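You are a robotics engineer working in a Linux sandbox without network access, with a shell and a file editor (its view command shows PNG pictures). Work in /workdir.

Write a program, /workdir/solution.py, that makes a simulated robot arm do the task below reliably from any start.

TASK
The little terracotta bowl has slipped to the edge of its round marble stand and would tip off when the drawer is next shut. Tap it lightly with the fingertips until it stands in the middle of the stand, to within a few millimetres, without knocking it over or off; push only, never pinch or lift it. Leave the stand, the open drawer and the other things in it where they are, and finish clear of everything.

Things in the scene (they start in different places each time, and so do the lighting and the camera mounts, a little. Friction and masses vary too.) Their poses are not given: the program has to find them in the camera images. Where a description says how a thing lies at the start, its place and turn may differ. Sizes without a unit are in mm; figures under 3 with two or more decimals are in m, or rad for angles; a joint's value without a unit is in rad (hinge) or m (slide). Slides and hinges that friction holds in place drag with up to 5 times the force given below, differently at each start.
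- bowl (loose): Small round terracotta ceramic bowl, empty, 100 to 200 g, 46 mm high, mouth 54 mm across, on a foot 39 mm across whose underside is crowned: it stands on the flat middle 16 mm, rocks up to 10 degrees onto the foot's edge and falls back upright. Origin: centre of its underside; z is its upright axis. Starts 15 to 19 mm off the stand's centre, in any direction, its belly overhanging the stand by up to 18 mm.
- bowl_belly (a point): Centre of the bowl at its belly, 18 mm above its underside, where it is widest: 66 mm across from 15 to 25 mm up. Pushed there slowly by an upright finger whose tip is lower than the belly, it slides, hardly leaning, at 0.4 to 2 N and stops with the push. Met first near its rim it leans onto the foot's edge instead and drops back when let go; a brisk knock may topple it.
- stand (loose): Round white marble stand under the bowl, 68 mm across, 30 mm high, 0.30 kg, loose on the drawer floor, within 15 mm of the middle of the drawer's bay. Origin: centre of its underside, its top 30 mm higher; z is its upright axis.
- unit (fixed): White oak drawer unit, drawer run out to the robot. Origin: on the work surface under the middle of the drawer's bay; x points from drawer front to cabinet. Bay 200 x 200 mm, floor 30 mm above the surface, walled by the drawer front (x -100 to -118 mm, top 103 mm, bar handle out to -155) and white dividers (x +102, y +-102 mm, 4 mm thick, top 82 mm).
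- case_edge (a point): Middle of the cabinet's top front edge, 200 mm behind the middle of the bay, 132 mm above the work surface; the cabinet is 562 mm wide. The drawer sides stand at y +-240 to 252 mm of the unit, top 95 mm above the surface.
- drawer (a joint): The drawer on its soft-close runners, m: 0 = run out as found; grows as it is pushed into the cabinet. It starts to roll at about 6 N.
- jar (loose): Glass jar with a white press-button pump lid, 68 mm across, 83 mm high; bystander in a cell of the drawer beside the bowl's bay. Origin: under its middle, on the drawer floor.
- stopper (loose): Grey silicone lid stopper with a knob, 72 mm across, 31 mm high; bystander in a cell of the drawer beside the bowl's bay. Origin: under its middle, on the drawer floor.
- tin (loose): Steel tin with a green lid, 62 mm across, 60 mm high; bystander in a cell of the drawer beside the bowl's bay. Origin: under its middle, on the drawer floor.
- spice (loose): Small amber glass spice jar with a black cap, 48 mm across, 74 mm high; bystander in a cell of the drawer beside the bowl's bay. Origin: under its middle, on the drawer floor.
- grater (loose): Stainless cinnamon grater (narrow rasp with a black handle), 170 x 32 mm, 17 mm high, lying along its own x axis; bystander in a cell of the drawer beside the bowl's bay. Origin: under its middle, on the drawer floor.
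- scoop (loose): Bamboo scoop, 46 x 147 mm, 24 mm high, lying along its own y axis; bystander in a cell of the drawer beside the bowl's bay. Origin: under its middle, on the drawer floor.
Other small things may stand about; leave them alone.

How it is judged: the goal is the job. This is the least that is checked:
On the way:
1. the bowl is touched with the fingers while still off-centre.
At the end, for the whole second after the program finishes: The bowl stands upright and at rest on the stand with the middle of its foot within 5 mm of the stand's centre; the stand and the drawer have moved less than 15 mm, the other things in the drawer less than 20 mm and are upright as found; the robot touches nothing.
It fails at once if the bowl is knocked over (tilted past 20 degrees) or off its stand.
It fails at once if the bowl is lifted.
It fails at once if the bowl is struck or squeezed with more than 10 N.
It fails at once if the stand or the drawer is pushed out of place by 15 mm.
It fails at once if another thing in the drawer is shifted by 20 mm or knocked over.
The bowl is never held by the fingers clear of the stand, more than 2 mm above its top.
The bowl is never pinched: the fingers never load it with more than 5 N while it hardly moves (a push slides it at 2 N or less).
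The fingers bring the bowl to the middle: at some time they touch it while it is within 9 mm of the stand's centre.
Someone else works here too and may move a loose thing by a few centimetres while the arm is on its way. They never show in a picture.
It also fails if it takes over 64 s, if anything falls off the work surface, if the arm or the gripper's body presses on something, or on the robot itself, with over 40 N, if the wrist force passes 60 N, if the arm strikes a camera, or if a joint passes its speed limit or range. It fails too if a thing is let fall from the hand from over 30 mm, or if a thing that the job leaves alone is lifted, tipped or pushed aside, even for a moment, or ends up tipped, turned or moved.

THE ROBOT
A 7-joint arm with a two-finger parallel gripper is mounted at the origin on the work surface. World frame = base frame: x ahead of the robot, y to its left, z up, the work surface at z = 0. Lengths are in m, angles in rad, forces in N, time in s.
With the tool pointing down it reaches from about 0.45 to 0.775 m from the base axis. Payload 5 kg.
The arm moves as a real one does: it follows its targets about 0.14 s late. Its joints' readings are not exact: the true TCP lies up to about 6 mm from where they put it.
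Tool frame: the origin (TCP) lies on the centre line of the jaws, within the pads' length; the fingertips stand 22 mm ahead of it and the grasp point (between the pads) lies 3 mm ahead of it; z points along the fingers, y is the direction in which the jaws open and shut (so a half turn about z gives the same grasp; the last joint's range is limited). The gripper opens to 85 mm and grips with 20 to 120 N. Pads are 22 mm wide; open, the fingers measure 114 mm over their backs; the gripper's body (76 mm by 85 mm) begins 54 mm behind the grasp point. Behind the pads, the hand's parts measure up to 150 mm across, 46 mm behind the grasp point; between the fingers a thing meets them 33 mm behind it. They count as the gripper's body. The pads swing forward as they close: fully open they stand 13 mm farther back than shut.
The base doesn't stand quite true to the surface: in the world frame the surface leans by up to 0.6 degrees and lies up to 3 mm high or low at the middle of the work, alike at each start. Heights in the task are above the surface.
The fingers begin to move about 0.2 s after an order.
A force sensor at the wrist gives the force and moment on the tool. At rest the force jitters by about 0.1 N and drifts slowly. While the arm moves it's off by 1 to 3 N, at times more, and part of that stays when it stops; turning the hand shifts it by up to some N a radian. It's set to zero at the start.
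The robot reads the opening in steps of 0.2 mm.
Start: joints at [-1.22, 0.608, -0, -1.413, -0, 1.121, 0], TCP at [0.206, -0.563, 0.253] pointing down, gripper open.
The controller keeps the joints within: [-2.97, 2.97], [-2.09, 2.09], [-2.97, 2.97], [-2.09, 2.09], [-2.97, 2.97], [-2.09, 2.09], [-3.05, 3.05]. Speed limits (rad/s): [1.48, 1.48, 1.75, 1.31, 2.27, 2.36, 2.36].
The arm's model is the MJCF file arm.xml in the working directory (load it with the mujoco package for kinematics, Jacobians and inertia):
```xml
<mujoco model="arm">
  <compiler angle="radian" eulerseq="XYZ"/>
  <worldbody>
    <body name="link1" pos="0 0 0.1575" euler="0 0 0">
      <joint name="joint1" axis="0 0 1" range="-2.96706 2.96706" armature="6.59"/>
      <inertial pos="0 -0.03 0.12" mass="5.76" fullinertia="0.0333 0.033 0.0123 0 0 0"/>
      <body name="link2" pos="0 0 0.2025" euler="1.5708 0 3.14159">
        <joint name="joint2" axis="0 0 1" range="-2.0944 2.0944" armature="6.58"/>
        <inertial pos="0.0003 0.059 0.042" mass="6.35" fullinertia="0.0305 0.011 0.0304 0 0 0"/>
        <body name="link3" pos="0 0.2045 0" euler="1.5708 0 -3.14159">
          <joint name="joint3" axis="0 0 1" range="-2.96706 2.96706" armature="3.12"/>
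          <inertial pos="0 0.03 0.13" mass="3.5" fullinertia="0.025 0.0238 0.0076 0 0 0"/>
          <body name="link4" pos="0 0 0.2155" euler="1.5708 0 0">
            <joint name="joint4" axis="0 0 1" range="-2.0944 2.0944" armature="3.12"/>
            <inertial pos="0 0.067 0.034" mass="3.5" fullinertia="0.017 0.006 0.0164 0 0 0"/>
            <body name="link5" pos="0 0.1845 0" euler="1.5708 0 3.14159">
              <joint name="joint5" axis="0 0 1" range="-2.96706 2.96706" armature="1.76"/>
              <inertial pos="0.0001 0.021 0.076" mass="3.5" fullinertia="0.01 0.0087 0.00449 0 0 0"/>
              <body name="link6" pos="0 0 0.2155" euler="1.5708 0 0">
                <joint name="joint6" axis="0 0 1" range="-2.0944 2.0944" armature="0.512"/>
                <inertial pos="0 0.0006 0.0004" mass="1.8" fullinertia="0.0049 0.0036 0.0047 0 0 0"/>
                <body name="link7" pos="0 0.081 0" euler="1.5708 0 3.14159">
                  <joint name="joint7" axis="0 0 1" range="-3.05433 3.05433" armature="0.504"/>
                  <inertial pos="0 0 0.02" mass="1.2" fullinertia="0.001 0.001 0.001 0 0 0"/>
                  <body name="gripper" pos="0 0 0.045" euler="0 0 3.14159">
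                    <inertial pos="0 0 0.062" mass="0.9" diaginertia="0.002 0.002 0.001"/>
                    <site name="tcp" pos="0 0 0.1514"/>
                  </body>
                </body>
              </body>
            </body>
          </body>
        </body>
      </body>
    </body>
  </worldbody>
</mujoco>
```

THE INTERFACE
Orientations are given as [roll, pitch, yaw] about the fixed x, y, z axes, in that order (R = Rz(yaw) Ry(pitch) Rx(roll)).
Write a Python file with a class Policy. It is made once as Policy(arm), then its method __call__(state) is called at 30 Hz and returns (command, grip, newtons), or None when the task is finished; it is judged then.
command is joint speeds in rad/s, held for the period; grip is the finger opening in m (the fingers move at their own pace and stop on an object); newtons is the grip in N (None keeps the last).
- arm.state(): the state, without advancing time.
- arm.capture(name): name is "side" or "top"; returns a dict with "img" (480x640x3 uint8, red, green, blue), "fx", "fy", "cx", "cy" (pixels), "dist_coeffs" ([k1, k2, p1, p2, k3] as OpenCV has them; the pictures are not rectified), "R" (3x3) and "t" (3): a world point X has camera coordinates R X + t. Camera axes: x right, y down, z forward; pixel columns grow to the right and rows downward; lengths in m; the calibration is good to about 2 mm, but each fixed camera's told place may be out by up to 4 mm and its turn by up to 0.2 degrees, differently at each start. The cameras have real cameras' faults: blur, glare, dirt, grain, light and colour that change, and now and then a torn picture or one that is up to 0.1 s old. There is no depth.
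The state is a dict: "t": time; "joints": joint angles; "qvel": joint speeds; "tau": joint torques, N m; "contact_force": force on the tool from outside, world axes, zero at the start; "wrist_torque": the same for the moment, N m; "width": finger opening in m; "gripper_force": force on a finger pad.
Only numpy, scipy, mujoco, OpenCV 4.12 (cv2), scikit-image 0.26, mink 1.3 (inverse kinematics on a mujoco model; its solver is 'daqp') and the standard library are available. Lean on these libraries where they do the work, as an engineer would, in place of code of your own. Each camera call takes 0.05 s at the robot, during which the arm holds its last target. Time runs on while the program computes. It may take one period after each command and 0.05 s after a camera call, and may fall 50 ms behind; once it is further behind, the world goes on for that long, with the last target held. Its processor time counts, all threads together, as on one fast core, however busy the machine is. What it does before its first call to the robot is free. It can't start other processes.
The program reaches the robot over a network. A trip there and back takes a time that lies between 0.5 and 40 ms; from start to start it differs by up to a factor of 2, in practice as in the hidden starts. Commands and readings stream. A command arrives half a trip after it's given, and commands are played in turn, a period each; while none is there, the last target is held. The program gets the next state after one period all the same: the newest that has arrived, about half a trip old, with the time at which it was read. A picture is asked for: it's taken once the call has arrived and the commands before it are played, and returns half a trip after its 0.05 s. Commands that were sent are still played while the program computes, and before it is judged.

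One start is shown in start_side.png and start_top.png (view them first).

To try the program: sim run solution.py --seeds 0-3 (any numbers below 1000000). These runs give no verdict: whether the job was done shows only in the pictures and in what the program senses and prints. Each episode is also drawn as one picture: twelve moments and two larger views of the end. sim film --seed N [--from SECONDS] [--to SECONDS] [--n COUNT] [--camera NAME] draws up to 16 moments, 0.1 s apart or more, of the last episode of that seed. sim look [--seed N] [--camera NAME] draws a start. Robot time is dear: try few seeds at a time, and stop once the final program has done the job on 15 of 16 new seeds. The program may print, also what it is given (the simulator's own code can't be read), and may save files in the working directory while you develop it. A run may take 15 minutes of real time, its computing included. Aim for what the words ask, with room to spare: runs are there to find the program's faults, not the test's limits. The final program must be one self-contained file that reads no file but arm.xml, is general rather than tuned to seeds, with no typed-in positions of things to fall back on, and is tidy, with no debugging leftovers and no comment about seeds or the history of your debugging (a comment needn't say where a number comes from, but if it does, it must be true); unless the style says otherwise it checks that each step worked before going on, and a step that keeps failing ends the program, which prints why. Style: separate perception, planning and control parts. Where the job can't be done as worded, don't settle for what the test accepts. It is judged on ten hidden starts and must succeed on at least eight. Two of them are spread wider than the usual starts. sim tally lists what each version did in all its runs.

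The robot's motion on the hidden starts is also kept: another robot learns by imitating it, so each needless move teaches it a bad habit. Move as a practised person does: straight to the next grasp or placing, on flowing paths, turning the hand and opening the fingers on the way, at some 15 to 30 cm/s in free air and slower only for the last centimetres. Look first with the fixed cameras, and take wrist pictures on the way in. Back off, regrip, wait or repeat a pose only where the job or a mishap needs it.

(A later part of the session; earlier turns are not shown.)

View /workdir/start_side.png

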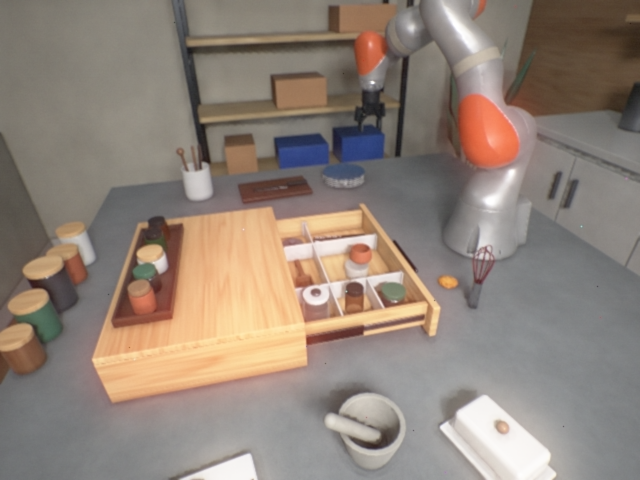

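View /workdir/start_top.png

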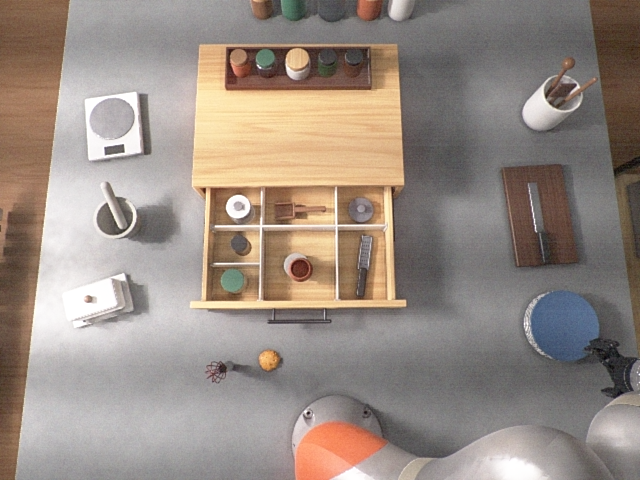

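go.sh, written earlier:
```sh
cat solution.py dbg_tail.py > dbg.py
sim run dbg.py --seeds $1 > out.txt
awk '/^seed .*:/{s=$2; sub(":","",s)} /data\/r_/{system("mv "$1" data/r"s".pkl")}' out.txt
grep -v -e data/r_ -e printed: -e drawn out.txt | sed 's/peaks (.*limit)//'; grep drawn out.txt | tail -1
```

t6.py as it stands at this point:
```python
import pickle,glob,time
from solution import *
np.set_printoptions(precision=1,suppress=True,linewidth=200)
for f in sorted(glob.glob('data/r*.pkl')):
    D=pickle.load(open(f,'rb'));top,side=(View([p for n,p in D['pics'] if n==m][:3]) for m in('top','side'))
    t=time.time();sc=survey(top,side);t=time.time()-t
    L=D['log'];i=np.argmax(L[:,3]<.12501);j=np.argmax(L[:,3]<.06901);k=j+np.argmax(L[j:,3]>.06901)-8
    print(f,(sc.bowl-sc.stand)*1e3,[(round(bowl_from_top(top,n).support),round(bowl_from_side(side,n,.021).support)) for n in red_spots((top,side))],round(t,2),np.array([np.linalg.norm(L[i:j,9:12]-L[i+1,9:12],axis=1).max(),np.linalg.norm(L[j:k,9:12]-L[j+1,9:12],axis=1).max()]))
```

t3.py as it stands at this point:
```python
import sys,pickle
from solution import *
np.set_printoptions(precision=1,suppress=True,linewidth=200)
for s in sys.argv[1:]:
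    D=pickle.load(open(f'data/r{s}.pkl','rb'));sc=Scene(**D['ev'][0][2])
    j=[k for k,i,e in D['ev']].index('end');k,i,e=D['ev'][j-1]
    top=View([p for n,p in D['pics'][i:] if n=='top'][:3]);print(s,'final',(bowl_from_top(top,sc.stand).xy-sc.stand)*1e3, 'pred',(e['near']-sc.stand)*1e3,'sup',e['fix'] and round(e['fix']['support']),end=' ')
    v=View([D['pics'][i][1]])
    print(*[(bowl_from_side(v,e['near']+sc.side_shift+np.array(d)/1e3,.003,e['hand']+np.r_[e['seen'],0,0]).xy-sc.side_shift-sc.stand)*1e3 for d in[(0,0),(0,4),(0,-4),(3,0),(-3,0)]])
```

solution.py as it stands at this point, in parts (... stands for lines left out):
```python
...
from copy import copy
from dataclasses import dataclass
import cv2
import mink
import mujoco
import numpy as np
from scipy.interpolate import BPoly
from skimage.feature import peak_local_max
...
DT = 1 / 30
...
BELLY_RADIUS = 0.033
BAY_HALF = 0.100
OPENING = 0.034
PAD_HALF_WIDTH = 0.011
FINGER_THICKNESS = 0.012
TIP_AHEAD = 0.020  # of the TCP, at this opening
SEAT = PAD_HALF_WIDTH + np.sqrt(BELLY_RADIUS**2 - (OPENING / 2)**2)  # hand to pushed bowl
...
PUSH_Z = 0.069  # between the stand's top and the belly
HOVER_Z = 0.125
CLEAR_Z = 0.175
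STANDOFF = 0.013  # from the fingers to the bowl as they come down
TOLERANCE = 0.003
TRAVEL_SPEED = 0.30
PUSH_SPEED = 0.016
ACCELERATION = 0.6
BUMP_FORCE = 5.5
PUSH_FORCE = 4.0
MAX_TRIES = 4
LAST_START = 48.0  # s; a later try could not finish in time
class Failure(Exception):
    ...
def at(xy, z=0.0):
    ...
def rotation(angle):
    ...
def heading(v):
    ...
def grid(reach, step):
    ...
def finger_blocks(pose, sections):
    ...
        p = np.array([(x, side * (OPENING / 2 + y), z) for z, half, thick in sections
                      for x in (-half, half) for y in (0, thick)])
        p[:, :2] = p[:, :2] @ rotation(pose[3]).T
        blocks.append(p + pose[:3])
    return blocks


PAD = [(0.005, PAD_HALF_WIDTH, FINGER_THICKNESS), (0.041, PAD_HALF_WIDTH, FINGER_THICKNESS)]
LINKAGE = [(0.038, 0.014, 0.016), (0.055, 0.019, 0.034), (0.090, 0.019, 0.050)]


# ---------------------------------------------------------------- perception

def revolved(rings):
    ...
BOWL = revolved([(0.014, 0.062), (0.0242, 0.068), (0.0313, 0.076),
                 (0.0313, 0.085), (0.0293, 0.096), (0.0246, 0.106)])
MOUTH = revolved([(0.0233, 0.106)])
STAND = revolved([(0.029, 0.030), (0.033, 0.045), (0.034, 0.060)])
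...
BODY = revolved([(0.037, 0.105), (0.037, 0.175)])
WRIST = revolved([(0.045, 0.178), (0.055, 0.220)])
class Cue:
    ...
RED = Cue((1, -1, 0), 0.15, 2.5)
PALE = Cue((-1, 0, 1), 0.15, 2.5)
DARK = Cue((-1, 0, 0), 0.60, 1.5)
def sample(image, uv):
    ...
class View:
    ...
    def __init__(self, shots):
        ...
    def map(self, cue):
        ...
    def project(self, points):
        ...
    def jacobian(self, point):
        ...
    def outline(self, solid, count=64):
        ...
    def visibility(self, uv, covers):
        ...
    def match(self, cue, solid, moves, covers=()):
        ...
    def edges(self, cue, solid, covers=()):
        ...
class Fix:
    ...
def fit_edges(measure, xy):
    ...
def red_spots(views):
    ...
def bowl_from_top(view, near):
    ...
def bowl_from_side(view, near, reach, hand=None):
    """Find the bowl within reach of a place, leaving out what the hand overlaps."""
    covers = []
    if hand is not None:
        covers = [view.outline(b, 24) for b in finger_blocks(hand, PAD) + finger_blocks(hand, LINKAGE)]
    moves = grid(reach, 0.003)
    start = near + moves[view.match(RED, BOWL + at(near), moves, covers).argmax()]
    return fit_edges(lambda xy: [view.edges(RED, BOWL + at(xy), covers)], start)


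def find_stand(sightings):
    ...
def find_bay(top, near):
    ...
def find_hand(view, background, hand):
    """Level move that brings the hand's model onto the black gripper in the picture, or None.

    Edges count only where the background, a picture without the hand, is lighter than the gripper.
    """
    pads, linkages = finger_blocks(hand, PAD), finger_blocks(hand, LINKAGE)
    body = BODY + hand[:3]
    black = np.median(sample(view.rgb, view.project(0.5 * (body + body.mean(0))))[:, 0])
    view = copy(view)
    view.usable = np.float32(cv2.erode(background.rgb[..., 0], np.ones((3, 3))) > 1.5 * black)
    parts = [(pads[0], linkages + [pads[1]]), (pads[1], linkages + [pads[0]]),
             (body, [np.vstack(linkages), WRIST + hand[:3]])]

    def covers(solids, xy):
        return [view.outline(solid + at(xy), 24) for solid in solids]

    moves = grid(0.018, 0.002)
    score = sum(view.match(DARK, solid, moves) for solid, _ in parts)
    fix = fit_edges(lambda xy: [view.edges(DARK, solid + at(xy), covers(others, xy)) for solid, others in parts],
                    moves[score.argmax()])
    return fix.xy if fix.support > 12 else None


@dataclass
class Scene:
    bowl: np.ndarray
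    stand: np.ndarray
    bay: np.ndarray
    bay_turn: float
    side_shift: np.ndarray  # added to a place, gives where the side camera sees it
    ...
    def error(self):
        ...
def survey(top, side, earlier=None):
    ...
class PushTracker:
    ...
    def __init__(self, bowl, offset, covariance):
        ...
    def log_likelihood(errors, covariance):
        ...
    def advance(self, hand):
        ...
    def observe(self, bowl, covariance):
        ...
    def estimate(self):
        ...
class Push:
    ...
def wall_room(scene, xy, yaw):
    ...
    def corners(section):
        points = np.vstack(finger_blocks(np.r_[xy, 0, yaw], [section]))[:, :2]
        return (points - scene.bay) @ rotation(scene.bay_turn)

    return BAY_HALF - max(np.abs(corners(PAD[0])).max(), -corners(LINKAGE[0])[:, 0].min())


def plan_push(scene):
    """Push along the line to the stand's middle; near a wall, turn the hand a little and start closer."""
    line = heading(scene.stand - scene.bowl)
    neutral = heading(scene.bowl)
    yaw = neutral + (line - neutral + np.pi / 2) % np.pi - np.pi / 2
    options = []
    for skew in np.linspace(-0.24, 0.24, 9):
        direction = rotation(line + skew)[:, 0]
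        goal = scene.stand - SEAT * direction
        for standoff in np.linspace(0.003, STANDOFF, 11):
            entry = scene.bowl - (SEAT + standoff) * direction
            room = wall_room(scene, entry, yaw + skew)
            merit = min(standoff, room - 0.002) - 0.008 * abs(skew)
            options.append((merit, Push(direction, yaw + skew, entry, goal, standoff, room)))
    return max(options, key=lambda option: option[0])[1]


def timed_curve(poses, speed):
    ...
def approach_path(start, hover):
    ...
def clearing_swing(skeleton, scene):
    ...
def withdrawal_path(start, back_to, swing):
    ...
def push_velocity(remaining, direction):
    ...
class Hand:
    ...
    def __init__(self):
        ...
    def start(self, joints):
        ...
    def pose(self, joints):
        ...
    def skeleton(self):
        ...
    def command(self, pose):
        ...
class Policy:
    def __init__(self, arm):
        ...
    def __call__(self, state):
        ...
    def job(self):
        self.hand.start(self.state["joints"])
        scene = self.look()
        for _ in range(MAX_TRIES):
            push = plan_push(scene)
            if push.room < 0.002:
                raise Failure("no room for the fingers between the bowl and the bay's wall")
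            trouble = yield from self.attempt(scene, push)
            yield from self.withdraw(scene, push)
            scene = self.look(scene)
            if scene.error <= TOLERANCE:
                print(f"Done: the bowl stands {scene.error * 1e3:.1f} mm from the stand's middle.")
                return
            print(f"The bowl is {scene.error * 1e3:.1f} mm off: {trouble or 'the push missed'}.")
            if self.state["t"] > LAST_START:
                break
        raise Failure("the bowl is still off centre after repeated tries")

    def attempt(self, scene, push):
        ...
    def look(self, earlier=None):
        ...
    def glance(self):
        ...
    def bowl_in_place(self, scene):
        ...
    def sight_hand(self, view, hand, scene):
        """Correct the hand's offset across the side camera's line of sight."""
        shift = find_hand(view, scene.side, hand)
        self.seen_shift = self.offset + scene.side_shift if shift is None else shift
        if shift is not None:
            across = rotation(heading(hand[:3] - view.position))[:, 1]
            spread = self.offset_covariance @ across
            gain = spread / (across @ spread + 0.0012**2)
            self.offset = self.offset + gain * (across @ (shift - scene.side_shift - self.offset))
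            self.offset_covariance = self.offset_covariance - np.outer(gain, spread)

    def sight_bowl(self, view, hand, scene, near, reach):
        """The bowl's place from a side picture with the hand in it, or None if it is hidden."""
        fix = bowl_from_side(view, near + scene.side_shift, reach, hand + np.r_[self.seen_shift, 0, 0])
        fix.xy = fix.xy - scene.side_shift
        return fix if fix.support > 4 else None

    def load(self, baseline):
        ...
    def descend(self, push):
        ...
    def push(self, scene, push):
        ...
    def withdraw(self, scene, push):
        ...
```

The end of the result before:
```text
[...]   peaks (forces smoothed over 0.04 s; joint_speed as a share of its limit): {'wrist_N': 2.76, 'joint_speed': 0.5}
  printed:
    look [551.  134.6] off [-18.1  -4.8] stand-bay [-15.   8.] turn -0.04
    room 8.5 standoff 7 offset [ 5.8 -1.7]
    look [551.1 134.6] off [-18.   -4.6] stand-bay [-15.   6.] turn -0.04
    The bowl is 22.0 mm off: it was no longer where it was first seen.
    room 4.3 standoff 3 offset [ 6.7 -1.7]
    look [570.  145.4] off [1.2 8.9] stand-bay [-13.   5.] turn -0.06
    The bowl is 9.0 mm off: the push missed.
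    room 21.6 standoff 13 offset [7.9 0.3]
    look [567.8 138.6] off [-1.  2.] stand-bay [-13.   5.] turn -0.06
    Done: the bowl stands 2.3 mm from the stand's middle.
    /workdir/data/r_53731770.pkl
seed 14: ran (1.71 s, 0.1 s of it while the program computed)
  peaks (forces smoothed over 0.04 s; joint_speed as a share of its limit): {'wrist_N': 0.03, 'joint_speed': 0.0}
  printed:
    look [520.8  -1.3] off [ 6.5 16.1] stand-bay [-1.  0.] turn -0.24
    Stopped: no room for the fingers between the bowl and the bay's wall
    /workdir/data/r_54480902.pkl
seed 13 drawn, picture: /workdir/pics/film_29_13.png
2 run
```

```bash
cd /workdir; rm data/r_*; cat > t7.py <<'E'
import pickle,glob
from solution import *
T=[]
for f in sorted(glob.glob('data/r*.pkl')):
    D=pickle.load(open(f,'rb'));r=[]
    for m in('top','side'):
        P=[p for n,p in D['pics'] if n==m];a,b=View(P[:3]),View(P[-3:]);u,v=a.project(at(D['ev'][0][2]['bay'],.06)+[.04,0,0]).astype(int)
        A,B=(x.rgb[v-100:v+100,u-120:u+120,1]-10 for x in(a,b));r.append(np.dstack([A,B,B]))
    T.append(np.hstack(r))
cv2.imwrite('m.png',np.vstack([np.hstack(T[i:i+3]) for i in range(0,12,3)])[...,::-1].astype(np.uint8))
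E
python t7.py
python - <<'E'
s=open('solution.py').read()
s=s.replace('PAD = [(0.005','# Sections of a finger as it shows in the pictures, where its tip looks a little short.\nPAD = [(0.005')
open('solution.py','w').write(s)
E
sed -n '1,115p' solution.py; awk 'length>115' solution.py
```

View /workdir/m.png

```text
"""Nudge the terracotta bowl to the middle of its marble stand.

Both fixed cameras measure the bowl against the stand. The two fingertips, held
half a bowl's width apart, come down behind the bowl and push its belly, which
rests against both and so cannot roll aside. The arm hides the bowl from above
meanwhile, so the side camera steers the push. The result is checked from above
once the hand has withdrawn.

Places of things are in the world frame as the top camera sees it. A hand pose is
(x, y, z, yaw) of the point between the fingertips, as the joints give it.
"""
from copy import copy
from dataclasses import dataclass

import cv2
import mink
import mujoco
import numpy as np
from scipy.interpolate import BPoly
from skimage.feature import peak_local_max

cv2.setNumThreads(1)

DT = 1 / 30

# Scene and hand, m.
BELLY_RADIUS = 0.033
BAY_HALF = 0.100
OPENING = 0.034
PAD_HALF_WIDTH = 0.011
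FINGER_THICKNESS = 0.012
TIP_AHEAD = 0.020  # of the TCP, at this opening
SEAT = PAD_HALF_WIDTH + np.sqrt(BELLY_RADIUS**2 - (OPENING / 2)**2)  # hand to pushed bowl

# Fingertip heights, m.
PUSH_Z = 0.069  # between the stand's top and the belly
HOVER_Z = 0.125
CLEAR_Z = 0.175

STANDOFF = 0.013  # from the fingers to the bowl as they come down
TOLERANCE = 0.003
TRAVEL_SPEED = 0.30
PUSH_SPEED = 0.016
ACCELERATION = 0.6
BUMP_FORCE = 5.5
PUSH_FORCE = 4.0
MAX_TRIES = 4
LAST_START = 48.0  # s; a later try could not finish in time


class Failure(Exception):
    """The job cannot go on."""


def at(xy, z=0.0):
    return np.array([xy[0], xy[1], z])


def rotation(angle):
    c, s = np.cos(angle), np.sin(angle)
    return np.array([[c, -s], [s, c]])


def heading(v):
    return np.arctan2(v[1], v[0])


def grid(reach, step):
    a = np.arange(-reach, reach + step / 2, step)
    return np.stack(np.meshgrid(a, a, indexing="ij"), -1).reshape(-1, 2)


def finger_blocks(pose, sections):
    """Corners of one block on each finger; sections are (height, half width, thickness)."""
    blocks = []
    for side in (-1, 1):
        p = np.array([(x, side * (OPENING / 2 + y), z) for z, half, thick in sections
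                      for x in (-half, half) for y in (0, thick)])
        p[:, :2] = p[:, :2] @ rotation(pose[3]).T
        blocks.append(p + pose[:3])
    return blocks


# Sections of a finger as it shows in the pictures, where its tip looks a little short.
PAD = [(0.005, PAD_HALF_WIDTH, FINGER_THICKNESS), (0.041, PAD_HALF_WIDTH, FINGER_THICKNESS)]
LINKAGE = [(0.038, 0.014, 0.016), (0.055, 0.019, 0.034), (0.090, 0.019, 0.050)]


# ---------------------------------------------------------------- perception

def revolved(rings):
    a = np.linspace(0, 2 * np.pi, 48, endpoint=False)
    return np.vstack([np.c_[r * np.cos(a), r * np.sin(a), np.full_like(a, z)] for r, z in rings])


# Shapes as their edges show in the pictures: rings of (radius, height above the surface).
BOWL = revolved([(0.014, 0.062), (0.0242, 0.068), (0.0313, 0.076),
                 (0.0313, 0.085), (0.0293, 0.096), (0.0246, 0.106)])
MOUTH = revolved([(0.0233, 0.106)])
STAND = revolved([(0.029, 0.030), (0.033, 0.045), (0.034, 0.060)])
# The gripper's body and the wrist over it; heights above the fingertips.
BODY = revolved([(0.037, 0.105), (0.037, 0.175)])
WRIST = revolved([(0.045, 0.178), (0.055, 0.220)])


@dataclass(frozen=True)
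class Cue:
    """What sets a thing off from its surroundings."""
    weights: tuple  # of log red, green and blue
    contrast: float  # step at a clear edge
    reach: float  # pixels searched on either side of an outline


RED = Cue((1, -1, 0), 0.15, 2.5)
PALE = Cue((-1, 0, 1), 0.15, 2.5)
```

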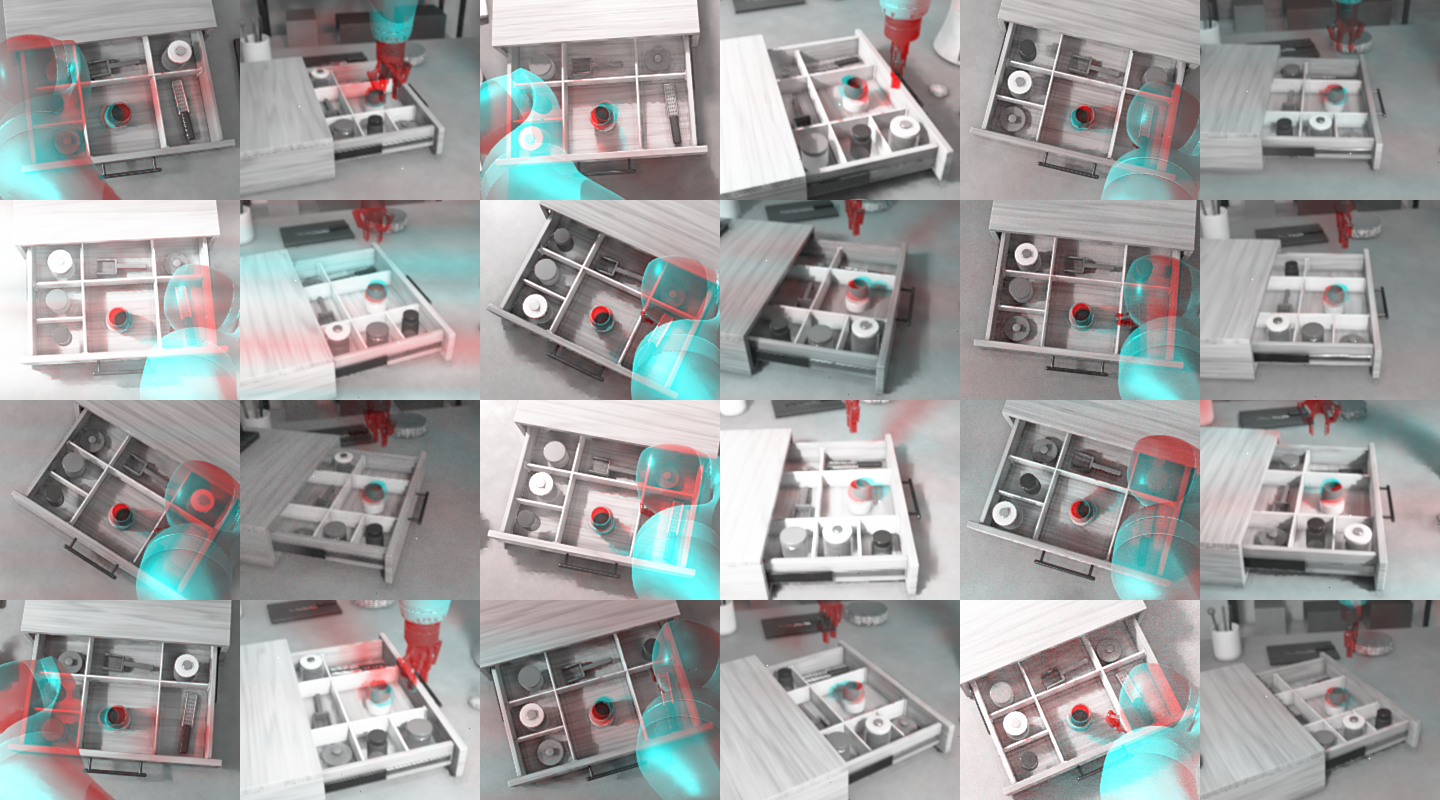

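```bash
cd /workdir; sed -i 's/# s; a later try could not finish in time/# s; a later try might not finish in time/' solution.py; sim run solution.py --seeds 100-107 | sed 's/peaks (.*limit)//' | grep -v printed:
```

```text
seed 100: ran (10.72 s, 0.12 s of it while the program computed)
  : {'wrist_N': 2.43, 'joint_speed': 0.4}
    Done: the bowl stands 1.1 mm from the stand's middle.
seed 101: ran (10.17 s, 0.11 s of it while the program computed)
  : {'wrist_N': 2.85, 'joint_speed': 0.33}
    Done: the bowl stands 0.9 mm from the stand's middle.
seed 102: ran (10.59 s, 0.11 s of it while the program computed)
  : {'wrist_N': 2.51, 'joint_speed': 0.34}
    Done: the bowl stands 0.3 mm from the stand's middle.
seed 103: ran (18.01 s, 0.16 s of it while the program computed)
  : {'wrist_N': 2.87, 'joint_speed': 0.81}
    The bowl is 3.8 mm off: the push missed.
    Done: the bowl stands 0.8 mm from the stand's middle.
seed 104: ran (10.47 s, 0.15 s of it while the program computed)
  : {'wrist_N': 2.65, 'joint_speed': 0.33}
    Done: the bowl stands 1.1 mm from the stand's middle.
seed 105: ran (10.94 s, 0.13 s of it while the program computed)
  : {'wrist_N': 2.55, 'joint_speed': 0.33}
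    Done: the bowl stands 0.3 mm from the stand's middle.
seed 106: ran (10.28 s, 0.12 s of it while the program computed)
  : {'wrist_N': 2.7, 'joint_speed': 0.36}
    Done: the bowl stands 0.6 mm from the stand's middle.
seed 107: ran (10.2 s, 0.08 s of it while the program computed)
  : {'wrist_N': 2.54, 'joint_speed': 0.36}
    Done: the bowl stands 0.5 mm from the stand's middle.
seed 100 drawn, picture: /workdir/pics/film_37_100.png
seed 101 drawn, picture: /workdir/pics/film_37_101.png
seed 102 drawn, picture: /workdir/pics/film_37_102.png
seed 103 drawn, picture: /workdir/pics/film_37_103.png
seed 104 drawn, picture: /workdir/pics/film_37_104.png
seed 105 drawn, picture: /workdir/pics/film_37_105.png
seed 106 drawn, picture: /workdir/pics/film_37_106.png
seed 107 drawn, picture: /workdir/pics/film_37_107.png
8 run
```

```bash
cd /workdir; bash go.sh 103; python an.py 103 | sed 's/array//g' | cut -c1-130
```

View /workdir/m.png

```text
seed 103: ran (17.92 s, 0.07 s of it while the program computed)
  : {'wrist_N': 2.86, 'joint_speed': 0.8}
    look [ 484.4 -181.5] off [ 6.3 15. ] stand-bay [ 6. -4.] turn 0.20
    room 23.1 standoff 13 offset [3.5 8.2]
    look [ 477.3 -199.9] off [-0.8 -3.5] stand-bay [ 6. -4.] turn 0.20
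    The bowl is 3.6 mm off: the push missed.
    room 22.0 standoff 13 offset [0.9 3.6]
    look [ 477.6 -196.6] off [-0.5 -0.2] stand-bay [ 6. -4.] turn 0.20
    Done: the bowl stands 0.6 mm from the stand's middle.
1 run
seed 103 drawn, picture: /workdir/pics/film_38_103.png
seed 103
 look [ 6.3 15. ] shift [0.3 0. ]
  pred [ 6.3 15. ] meas (([ 6.1, 14.7]), ([0.6, 1. ]), 47) seen [ 0.7 -2.6] off [ 1.1 -0.3]
  pred [ 6.3 14.9] meas (([ 5.5, 15.1]), ([2.1, 1.9]), 10) seen [ 0.7 -2.6] off [ 1.1 -0.3]
  pred [ 6.3 14.9] meas (([ 4.5, 16. ]), ([2. , 2.1]), 9) seen [ 0.7 -2.6] off [ 1.1 -0.2]
  pred [ 6.3 14.6] meas (([ 6.8, 14. ]), ([2.2, 1.7]), 11) seen [ 0.7 -2.6] off [1.2 0. ]
  pred [ 6.  13.8] meas (([ 6.4, 15.6]), ([1.7, 1.9]), 9) seen [ 0.7 -2.6] off [1.3 0.3]
  pred [ 5.6 13.1] meas (([ 6. , 16.1]), ([1.6, 1.7]), 11) seen [ 0.7 -2.6] off [1.7 2. ]
  pred [ 5.  12.5] meas (([ 6.4, 15.7]), ([1.6, 1.6]), 12) seen [ 0.7 -2.6] off [2.2 4.4]
  pred [ 4.7 12. ] meas (([ 6.1, 12.8]), ([1.7, 1.5]), 13) seen [ 0.7 -2.6] off [3.1 7.3]
  pred [3.8 9.5] meas (([ 4.8, 11.2]), ([1.6, 1.6]), 13) seen [ 0.7 -2.6] off [3.4 8.1]
  pred [2.7 6.9] meas (([3.2, 6.6]), ([1.5, 1.5]), 14) seen [ 0.7 -2.6] off [3.7 9. ]
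  pred [1.6 3.5] meas (([1.3, 3.3]), ([1.5, 1.6]), 13) seen [ 0.7 -2.6] off [3.8 8.6]
  pred [0.6 1.5] meas (([0.3, 1.5]), ([1.4, 1.6]), 13) seen [ 0.7 -2.6] off [3.6 8.3]
 look [-0.8 -3.5] shift [0.2 0.4]
  pred [-0.8 -3.5] meas (([-0.7, -3.3]), ([0.5, 0.9]), 59) seen [ -1.4 -10.3] off [3.1 8.3]
  pred [-0.8 -3.5] meas (([-0.8, -3.3]), ([0.6, 1.1]), 43) seen [ -1.4 -10.3] off [3.1 8.3]
  pred [-0.8 -3.5] meas (([-0.7, -3.6]), ([0.6, 1.1]), 42) seen [ -1.4 -10.3] off [3.1 8.3]
  pred [-0.7 -3.4] meas (([-0.8, -3.6]), ([0.6, 1.1]), 40) seen [ -1.4 -10.3] off [3.1 8.3]
  pred [-0.6 -2.9] meas (([-0.7, -3.5]), ([0.6, 1.1]), 40) seen [ -1.4 -10.3] off [3.1 8.2]
  pred [-0.4 -2.2] meas (([-0.7, -3.6]), ([0.6, 1.1]), 39) seen [ -1.4 -10.3] off [2.9 7.5]
  pred [-0.4 -1.9] meas (([-0.7, -3.6]), ([0.6, 1.1]), 39) seen [ -1.4 -10.3] off [2.6 6.2]
  pred [-0.3 -1.8] meas (([-0.5, -3.2]), ([0.6, 1.1]), 38) seen [ -1.4 -10.3] off [2.4 4.9]
  pred [-0.2 -1.5] meas (([-1.4, -2.1]), ([0.6, 1.1]), 39) seen [ -1.4 -10.3] off [2.1 3.7]
  pred [-0.4 -0.6] meas (([-1.1, -0.9]), ([0.7, 1.1]), 37) seen [ -1.4 -10.3] off [1.4 3.5]
 look [-0.5 -0.2] shift [0.1 0.8]
 width 34.068
```

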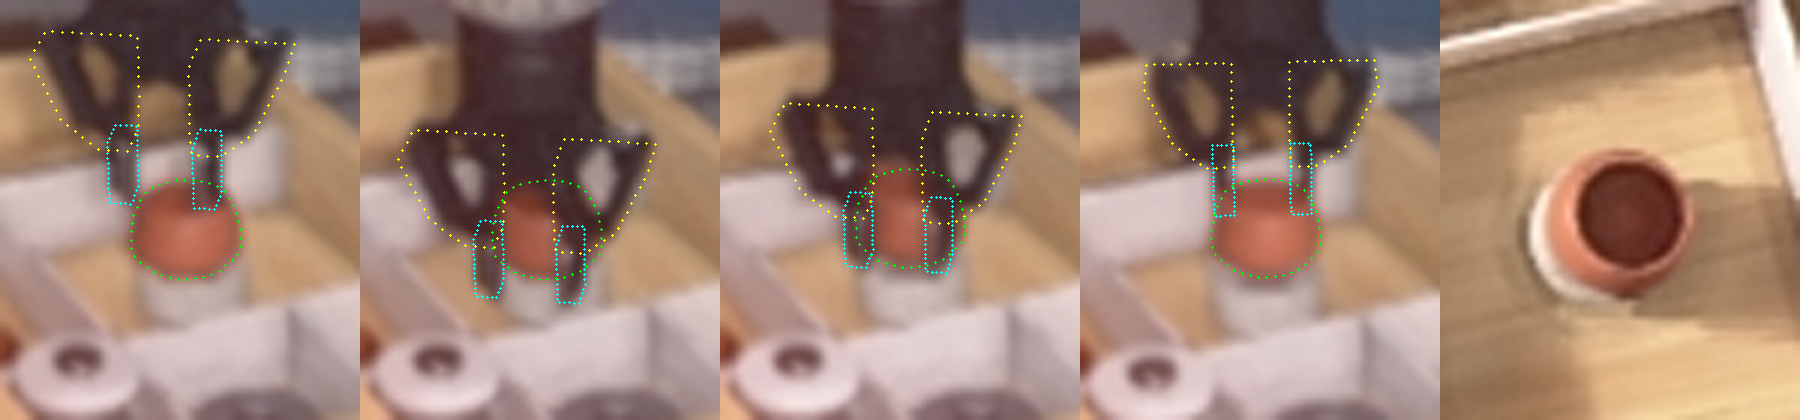

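```bash
cd /workdir; python - <<'E'
s=open('solution.py').read()
def R(a,b):
    global s
    assert s.count(a)==1,a
    s=s.replace(a,b)
R("(0.090, 0.019, 0.050)]\n","(0.090, 0.019, 0.050)]\nPALM = [(0.070, 0.030, 0.010), (0.110, 0.030, 0.010)]  # spans both fingers\n")
R('''        covers = [view.outline(b, 24) for b in finger_blocks(hand, PAD) + finger_blocks(hand, LINKAGE)]
''','''        parts = finger_blocks(hand, PAD) + finger_blocks(hand, LINKAGE) + [np.vstack(finger_blocks(hand, PALM))]
        covers = [view.outline(part, 24) for part in parts]
''')
R("def plan_push(scene):","def plan_push(scene, hand):")
R("    neutral = heading(scene.bowl)\n    yaw = neutral + (line - neutral + np.pi / 2) % np.pi - np.pi / 2\n",
"    # Either side of the hand can push: take the one that needs less of a turn, within the wrist's range.\n    unturned = heading(scene.bowl) + np.clip(hand[3] - heading(hand), -1.0, 1.0)\n    yaw = unturned + (line - unturned + np.pi / 2) % np.pi - np.pi / 2\n")
R("push = plan_push(scene)","push = plan_push(scene, self.hand.target)")
open('solution.py','w').write(s)
E
cat > t8.py <<'E'
import pickle,solution as S
from solution import *
np.set_printoptions(precision=1,suppress=True,linewidth=200)
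for z in[.3,.08,.07,.06]:
  S.PALM=[(z,.03,.01),(z+.04,.03,.01)];print(z)
  for s in[0,7,10,103,6,11]:
    D=pickle.load(open(f'data/r{s}.pkl','rb'));sc=D['ev'][0][2];j=[k for k,i,e in D['ev']].index('end');E=D['ev'][j][2]
    fin=bowl_from_top(View([p for n,p in D['pics'][D['ev'][j-1][1]:] if n=='top'][:3]),sc['stand']).xy
    bg=View([p for n,p in D['pics'] if n=='side'][:3]);k,i,e=D['ev'][1];seen=find_hand(View([D['pics'][i][1]]),bg,e['hand']);o=[]
    for n,(k,i,e) in enumerate(D['ev'][2:4]+D['ev'][j-3:j]):
        tr=sc['bowl'] if n<2 else fin+e['hand'][:2]-E['hand'][:2]
        f=bowl_from_side(View([D['pics'][i][1]]),tr+sc['side_shift'],.003,e['hand']+np.r_[seen,0,0]);o.append(np.r_[(f.xy-sc['side_shift']-tr)*1e3,f.support])
    print('  ',s,*o)
E
python t8.py
```

```text
0.3
   0 [ 0.4 -0.2 11.7] [ 0.2 -0.4 11.4] [ 0.2  2.5 14.8] [ 0.3  2.3 13.8] [ 0.8  1.6 14.4]
   7 [ 0.1  0.9 15.9] [ 0.1  0.4 15.5] [ 0.9  2.1 13. ] [ 0.5  1.5 13.2] [ 0.   1.4 13.6]
   10 [ 0.3  1.  21.6] [ 0.1  0.9 19.6] [-0.5  0.1 14.4] [-0.5 -0.1 15.7] [-0.2 -0.5 16.2]
   103 [-0.9  0.1  9.6] [-1.9  1.1  8.7] [ 1.4  3.9 13.9] [ 0.8  3.5 13.5] [ 0.7  3.6 12.8]
   6 [-0.4  0.3 46.7] [-0.2  0.1 45.4] [-0.2 -0.4 36.9] [-0.1  0.1 37.7] [-0.5 -0.1 38.6]
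   11 [-0.1 -0.6 43.4] [ 0.1 -0.5 42.3] [-0.3 -0.9 41. ] [-0.  -0.1 42.2] [ 0.1 -0.3 41.7]
0.08
   0 [-0.3 -1.2 10.7] [-0.3 -1.5 10.8] [ 0.   2.1 12.8] [-0.   1.8 13.1] [ 0.6  1.  13.3]
   7 [ 0.1  0.9 15.9] [ 0.1  0.4 15.5] [ 0.9  2.1 13. ] [ 0.5  1.5 13.2] [ 0.   1.4 13.6]
   10 [ 0.3  1.  21.6] [ 0.1  0.9 19.6] [-0.5  0.1 14.4] [-0.5 -0.1 15.7] [-0.2 -0.5 16.2]
   103 [-0.8 -0.5  7.4] [-0.5 -1.1  7.6] [1.3 4.3 9.2] [0.7 3.  8. ] [0.4 2.  8.5]
   6 [-0.4  0.3 46.7] [-0.2  0.1 45.4] [-0.2 -0.4 36.9] [-0.1  0.1 37.7] [-0.5 -0.1 38.6]
   11 [-0.1 -0.6 43.4] [ 0.1 -0.5 42.3] [-0.3 -0.9 41. ] [-0.  -0.1 42.2] [ 0.1 -0.3 41.7]
0.07
   0 [-0.4 -1.2 10.8] [-0.4 -1.5 10.8] [-0.1  1.9 11.8] [-0.2  1.5 12.6] [ 0.4  0.7 12.5]
   7 [ 0.1  0.9 15.8] [ 0.1  0.4 15.5] [ 0.9  2.1 13. ] [ 0.5  1.5 13.2] [ 0.   1.4 13.6]
   10 [ 0.3  1.  21.6] [ 0.1  0.9 19.6] [-0.5  0.1 14.4] [-0.5 -0.1 15.7] [-0.2 -0.5 16.2]
   103 [-0.8 -0.5  7.4] [-0.5 -1.1  7.6] [1.3 4.3 8.6] [0.6 2.9 7.6] [0.4 1.9 8.3]
   6 [-0.4  0.3 46.7] [-0.2  0.1 45.4] [-0.2 -0.4 36.9] [-0.1  0.1 37.7] [-0.5 -0.1 38.6]
   11 [-0.1 -0.6 43.4] [ 0.1 -0.5 42.3] [-0.3 -0.9 41. ] [-0.  -0.1 42.2] [ 0.1 -0.3 41.7]
0.06
   0 [-0.4 -1.2 10.8] [-0.4 -1.5 10.8] [-0.1  1.9 11.8] [-0.2  1.5 12.6] [ 0.4  0.7 12.5]
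   7 [ 0.1  0.9 15.8] [ 0.1  0.4 15.5] [ 0.9  2.1 13. ] [ 0.5  1.5 13.2] [ 0.   1.4 13.6]
   10 [ 0.3  1.  21.6] [ 0.1  0.9 19.6] [-0.5  0.1 14.4] [-0.5 -0.1 15.7] [-0.2 -0.5 16.2]
   103 [-0.8 -0.5  7.4] [-0.5 -1.1  7.6] [1.3 4.3 8.6] [0.6 2.9 7.6] [0.4 1.9 8.3]
   6 [-0.4  0.3 46.7] [-0.2  0.1 45.4] [-0.2 -0.4 36.9] [-0.1  0.1 37.7] [-0.5 -0.1 38.6]
   11 [-0.1 -0.6 43.4] [ 0.1 -0.5 42.3] [-0.3 -0.9 41. ] [-0.  -0.1 42.2] [ 0.1 -0.3 41.7]
```

```bash
cd /workdir; python - <<'E'
s=open('solution.py').read()
a="        fix.xy = fix.xy - scene.side_shift\n"
assert s.count(a)==1
s=s.replace(a,'''        # With little but its near edge showing behind the fingers, the bowl reads slightly too near.
        bias = np.interp(fix.support, (12, 20), (0.0015, 0.0))
        fix.xy = fix.xy - scene.side_shift + bias * rotation(heading(near - view.position[:2]))[:, 0]
''')
open('solution.py','w').write(s)
E
for r in 103 200-207; do sim run solution.py --seeds $r | sed 's/peaks (.*limit)//' | grep -v -e printed: -e drawn; done
```

```text
seed 103: ran (10.65 s, 0.18 s of it while the program computed)
  : {'wrist_N': 2.54, 'joint_speed': 0.31}
    Done: the bowl stands 1.8 mm from the stand's middle.
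1 run
seed 200: ran (10.17 s, 0.1 s of it while the program computed)
  : {'wrist_N': 2.84, 'joint_speed': 0.35}
    Done: the bowl stands 0.5 mm from the stand's middle.
seed 201: ran (11.22 s, 0.08 s of it while the program computed)
  : {'wrist_N': 2.44, 'joint_speed': 0.31}
    Done: the bowl stands 0.4 mm from the stand's middle.
seed 202: ran (10.28 s, 0.11 s of it while the program computed)
  : {'wrist_N': 2.46, 'joint_speed': 0.41}
    Done: the bowl stands 0.9 mm from the stand's middle.
seed 203: ran (10.17 s, 0.1 s of it while the program computed)
  : {'wrist_N': 2.65, 'joint_speed': 0.32}
    Done: the bowl stands 1.2 mm from the stand's middle.
seed 204: ran (10.17 s, 0.09 s of it while the program computed)
  : {'wrist_N': 2.68, 'joint_speed': 0.37}
    Done: the bowl stands 0.6 mm from the stand's middle.
seed 205: ran (9.93 s, 0.09 s of it while the program computed)
  : {'wrist_N': 2.78, 'joint_speed': 0.31}
    Done: the bowl stands 1.2 mm from the stand's middle.
seed 206: ran (10.37 s, 0.12 s of it while the program computed)
  : {'wrist_N': 2.57, 'joint_speed': 0.39}
    Done: the bowl stands 0.6 mm from the stand's middle.
seed 207: ran (10.08 s, 0.07 s of it while the program computed)
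  : {'wrist_N': 2.7, 'joint_speed': 0.38}
    Done: the bowl stands 1.4 mm from the stand's middle.
8 run
```

```bash
cd /workdir; sim run solution.py --seeds 208-215 | sed 's/peaks (.*limit)//' | grep -v -e printed: -e drawn
python - <<'E'
import cv2,glob,numpy as np
T=[]
for s in range(200,216):
    im=cv2.imread(glob.glob(f'pics/film_*_{s}.png')[0])[675:];r=[]
    for p in(im[170:290,190:430],im[200:300,800:970]):
        L=np.log(p.astype(np.float32)+10);x=(L[...,2]-L[...,1]);x=cv2.GaussianBlur(x,(0,0),6)-cv2.dilate(cv2.GaussianBlur(x,(0,0),3),cv2.circle(np.zeros((41,41),np.uint8),(20,20),19,1))
        v,u=np.unravel_index(x.argmax(),x.shape);r.append(cv2.resize(cv2.getRectSubPix(p,(56,56),(float(u),float(v+4))),None,fx=4,fy=4,interpolation=cv2.INTER_CUBIC))
    T.append(np.hstack(r))
cv2.imwrite('m.png',np.vstack([np.hstack(T[i:i+4]) for i in range(0,16,4)]))
E
sim tally | tail -20
```

View /workdir/m.png

```text
seed 208: ran (10.81 s, 0.07 s of it while the program computed)
  : {'wrist_N': 2.43, 'joint_speed': 0.37}
    Done: the bowl stands 0.9 mm from the stand's middle.
seed 209: ran (22.77 s, 0.17 s of it while the program computed)
  : {'wrist_N': 2.49, 'joint_speed': 0.37}
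    The bowl is 3.4 mm off: the push missed.
    The bowl is 3.4 mm off: the push missed.
    Done: the bowl stands 2.3 mm from the stand's middle.
seed 210: ran (10.02 s, 0.16 s of it while the program computed)
  : {'wrist_N': 2.59, 'joint_speed': 0.35}
    Done: the bowl stands 0.7 mm from the stand's middle.
seed 211: ran (10.47 s, 0.07 s of it while the program computed)
  : {'wrist_N': 2.43, 'joint_speed': 0.32}
    Done: the bowl stands 0.8 mm from the stand's middle.
seed 212: ran (10.04 s, 0.11 s of it while the program computed)
  : {'wrist_N': 2.53, 'joint_speed': 0.3}
    Done: the bowl stands 1.5 mm from the stand's middle.
seed 213: ran (9.53 s, 0.07 s of it while the program computed)
  : {'wrist_N': 2.67, 'joint_speed': 0.38}
    Done: the bowl stands 0.8 mm from the stand's middle.
seed 214: ran (9.94 s, 0.06 s of it while the program computed)
  : {'wrist_N': 2.63, 'joint_speed': 0.37}
    Done: the bowl stands 0.8 mm from the stand's middle.
seed 215: ran (10.22 s, 0.14 s of it while the program computed)
  : {'wrist_N': 2.53, 'joint_speed': 0.3}
    Done: the bowl stands 1.3 mm from the stand's middle.
8 run
version 1, grab.py: 8 runs, on seeds 0-7; peak wrist force 0 N, highest fall 0 mm, largest shift of a thing to be left alone 0 mm
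version 2, exp.py: 4 runs, on seeds 0-3; peak wrist force 1 N, highest fall 0 mm, largest shift of a thing to be left alone 0 mm
version 3, dbg.py: 4 runs, on seeds 0-2,7; peak wrist force 3 N, highest fall 0 mm, largest shift of a thing to be left alone 0 mm
version 4, touch.py: 3 runs, on seeds 0-2; peak wrist force 29 N, highest fall 0 mm, largest shift of a thing to be left alone 0 mm
version 5, dbg.py: 8 runs, on seeds 4-6,8-12; peak wrist force 3 N, highest fall 0 mm, largest shift of a thing to be left alone 0 mm
version 6, inj.py: 2 runs, on seeds 13-14; peak wrist force 3 N, highest fall 0 mm, largest shift of a thing to be left alone 0 mm
version 7, solution.py: 8 runs, on seeds 100-107; peak wrist force 3 N, highest fall 0 mm, largest shift of a thing to be left alone 0 mm
version 8, dbg.py: 1 runs, on seeds 103; peak wrist force 3 N, highest fall 0 mm, largest shift of a thing to be left alone 0 mm
version 9, solution.py as it stands: 17 runs, on seeds 103,200-215; peak wrist force 3 N, highest fall 0 mm, largest shift of a thing to be left alone 0 mm
```

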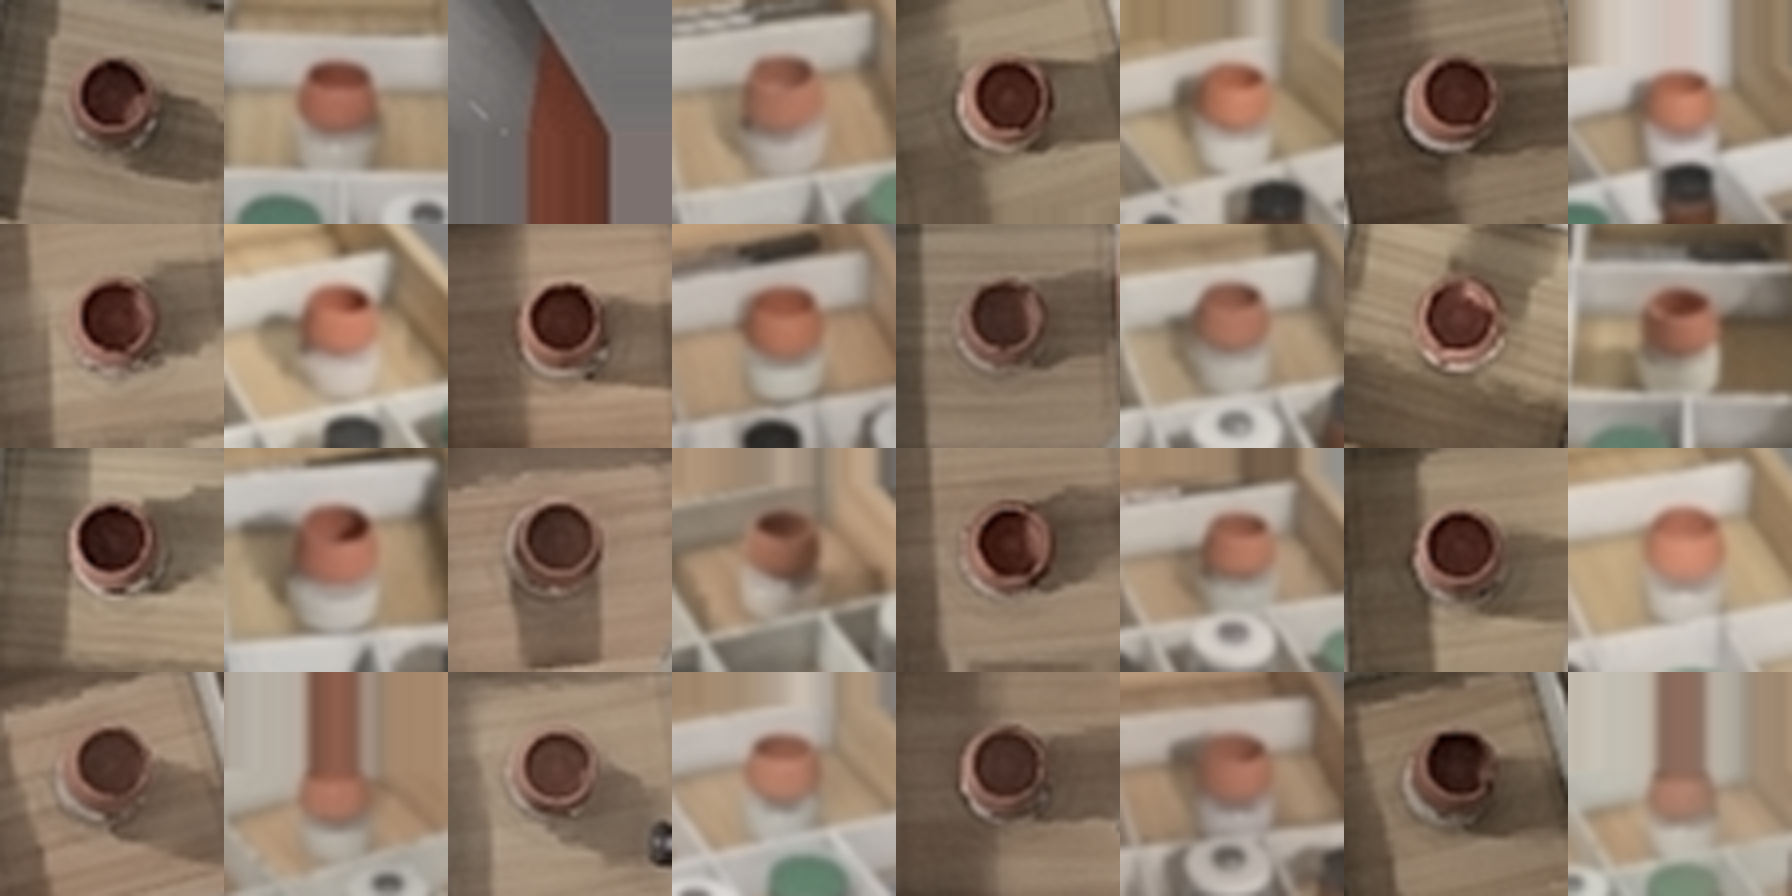

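```bash
cd /workdir; mkdir -p dev; mv an.py dbg.py dbg_tail.py exp.py go.sh grab.py inj.py perc.py touch.py t[1-8].py v.py v[2-4].py B.npy m.png g.png m_top.png m_side.png out.txt data dev/; ls; grep -n -i -E 'seed|pickle|open\(|debug' solution.py; sim tally | tail -1
```

```text
arm.xml
dev
pics
solution.py
start_side.png
start_top.png
version 9, solution.py as it stands: 17 runs, on seeds 103,200-215; peak wrist force 3 N, highest fall 0 mm, largest shift of a thing to be left alone 0 mm
```

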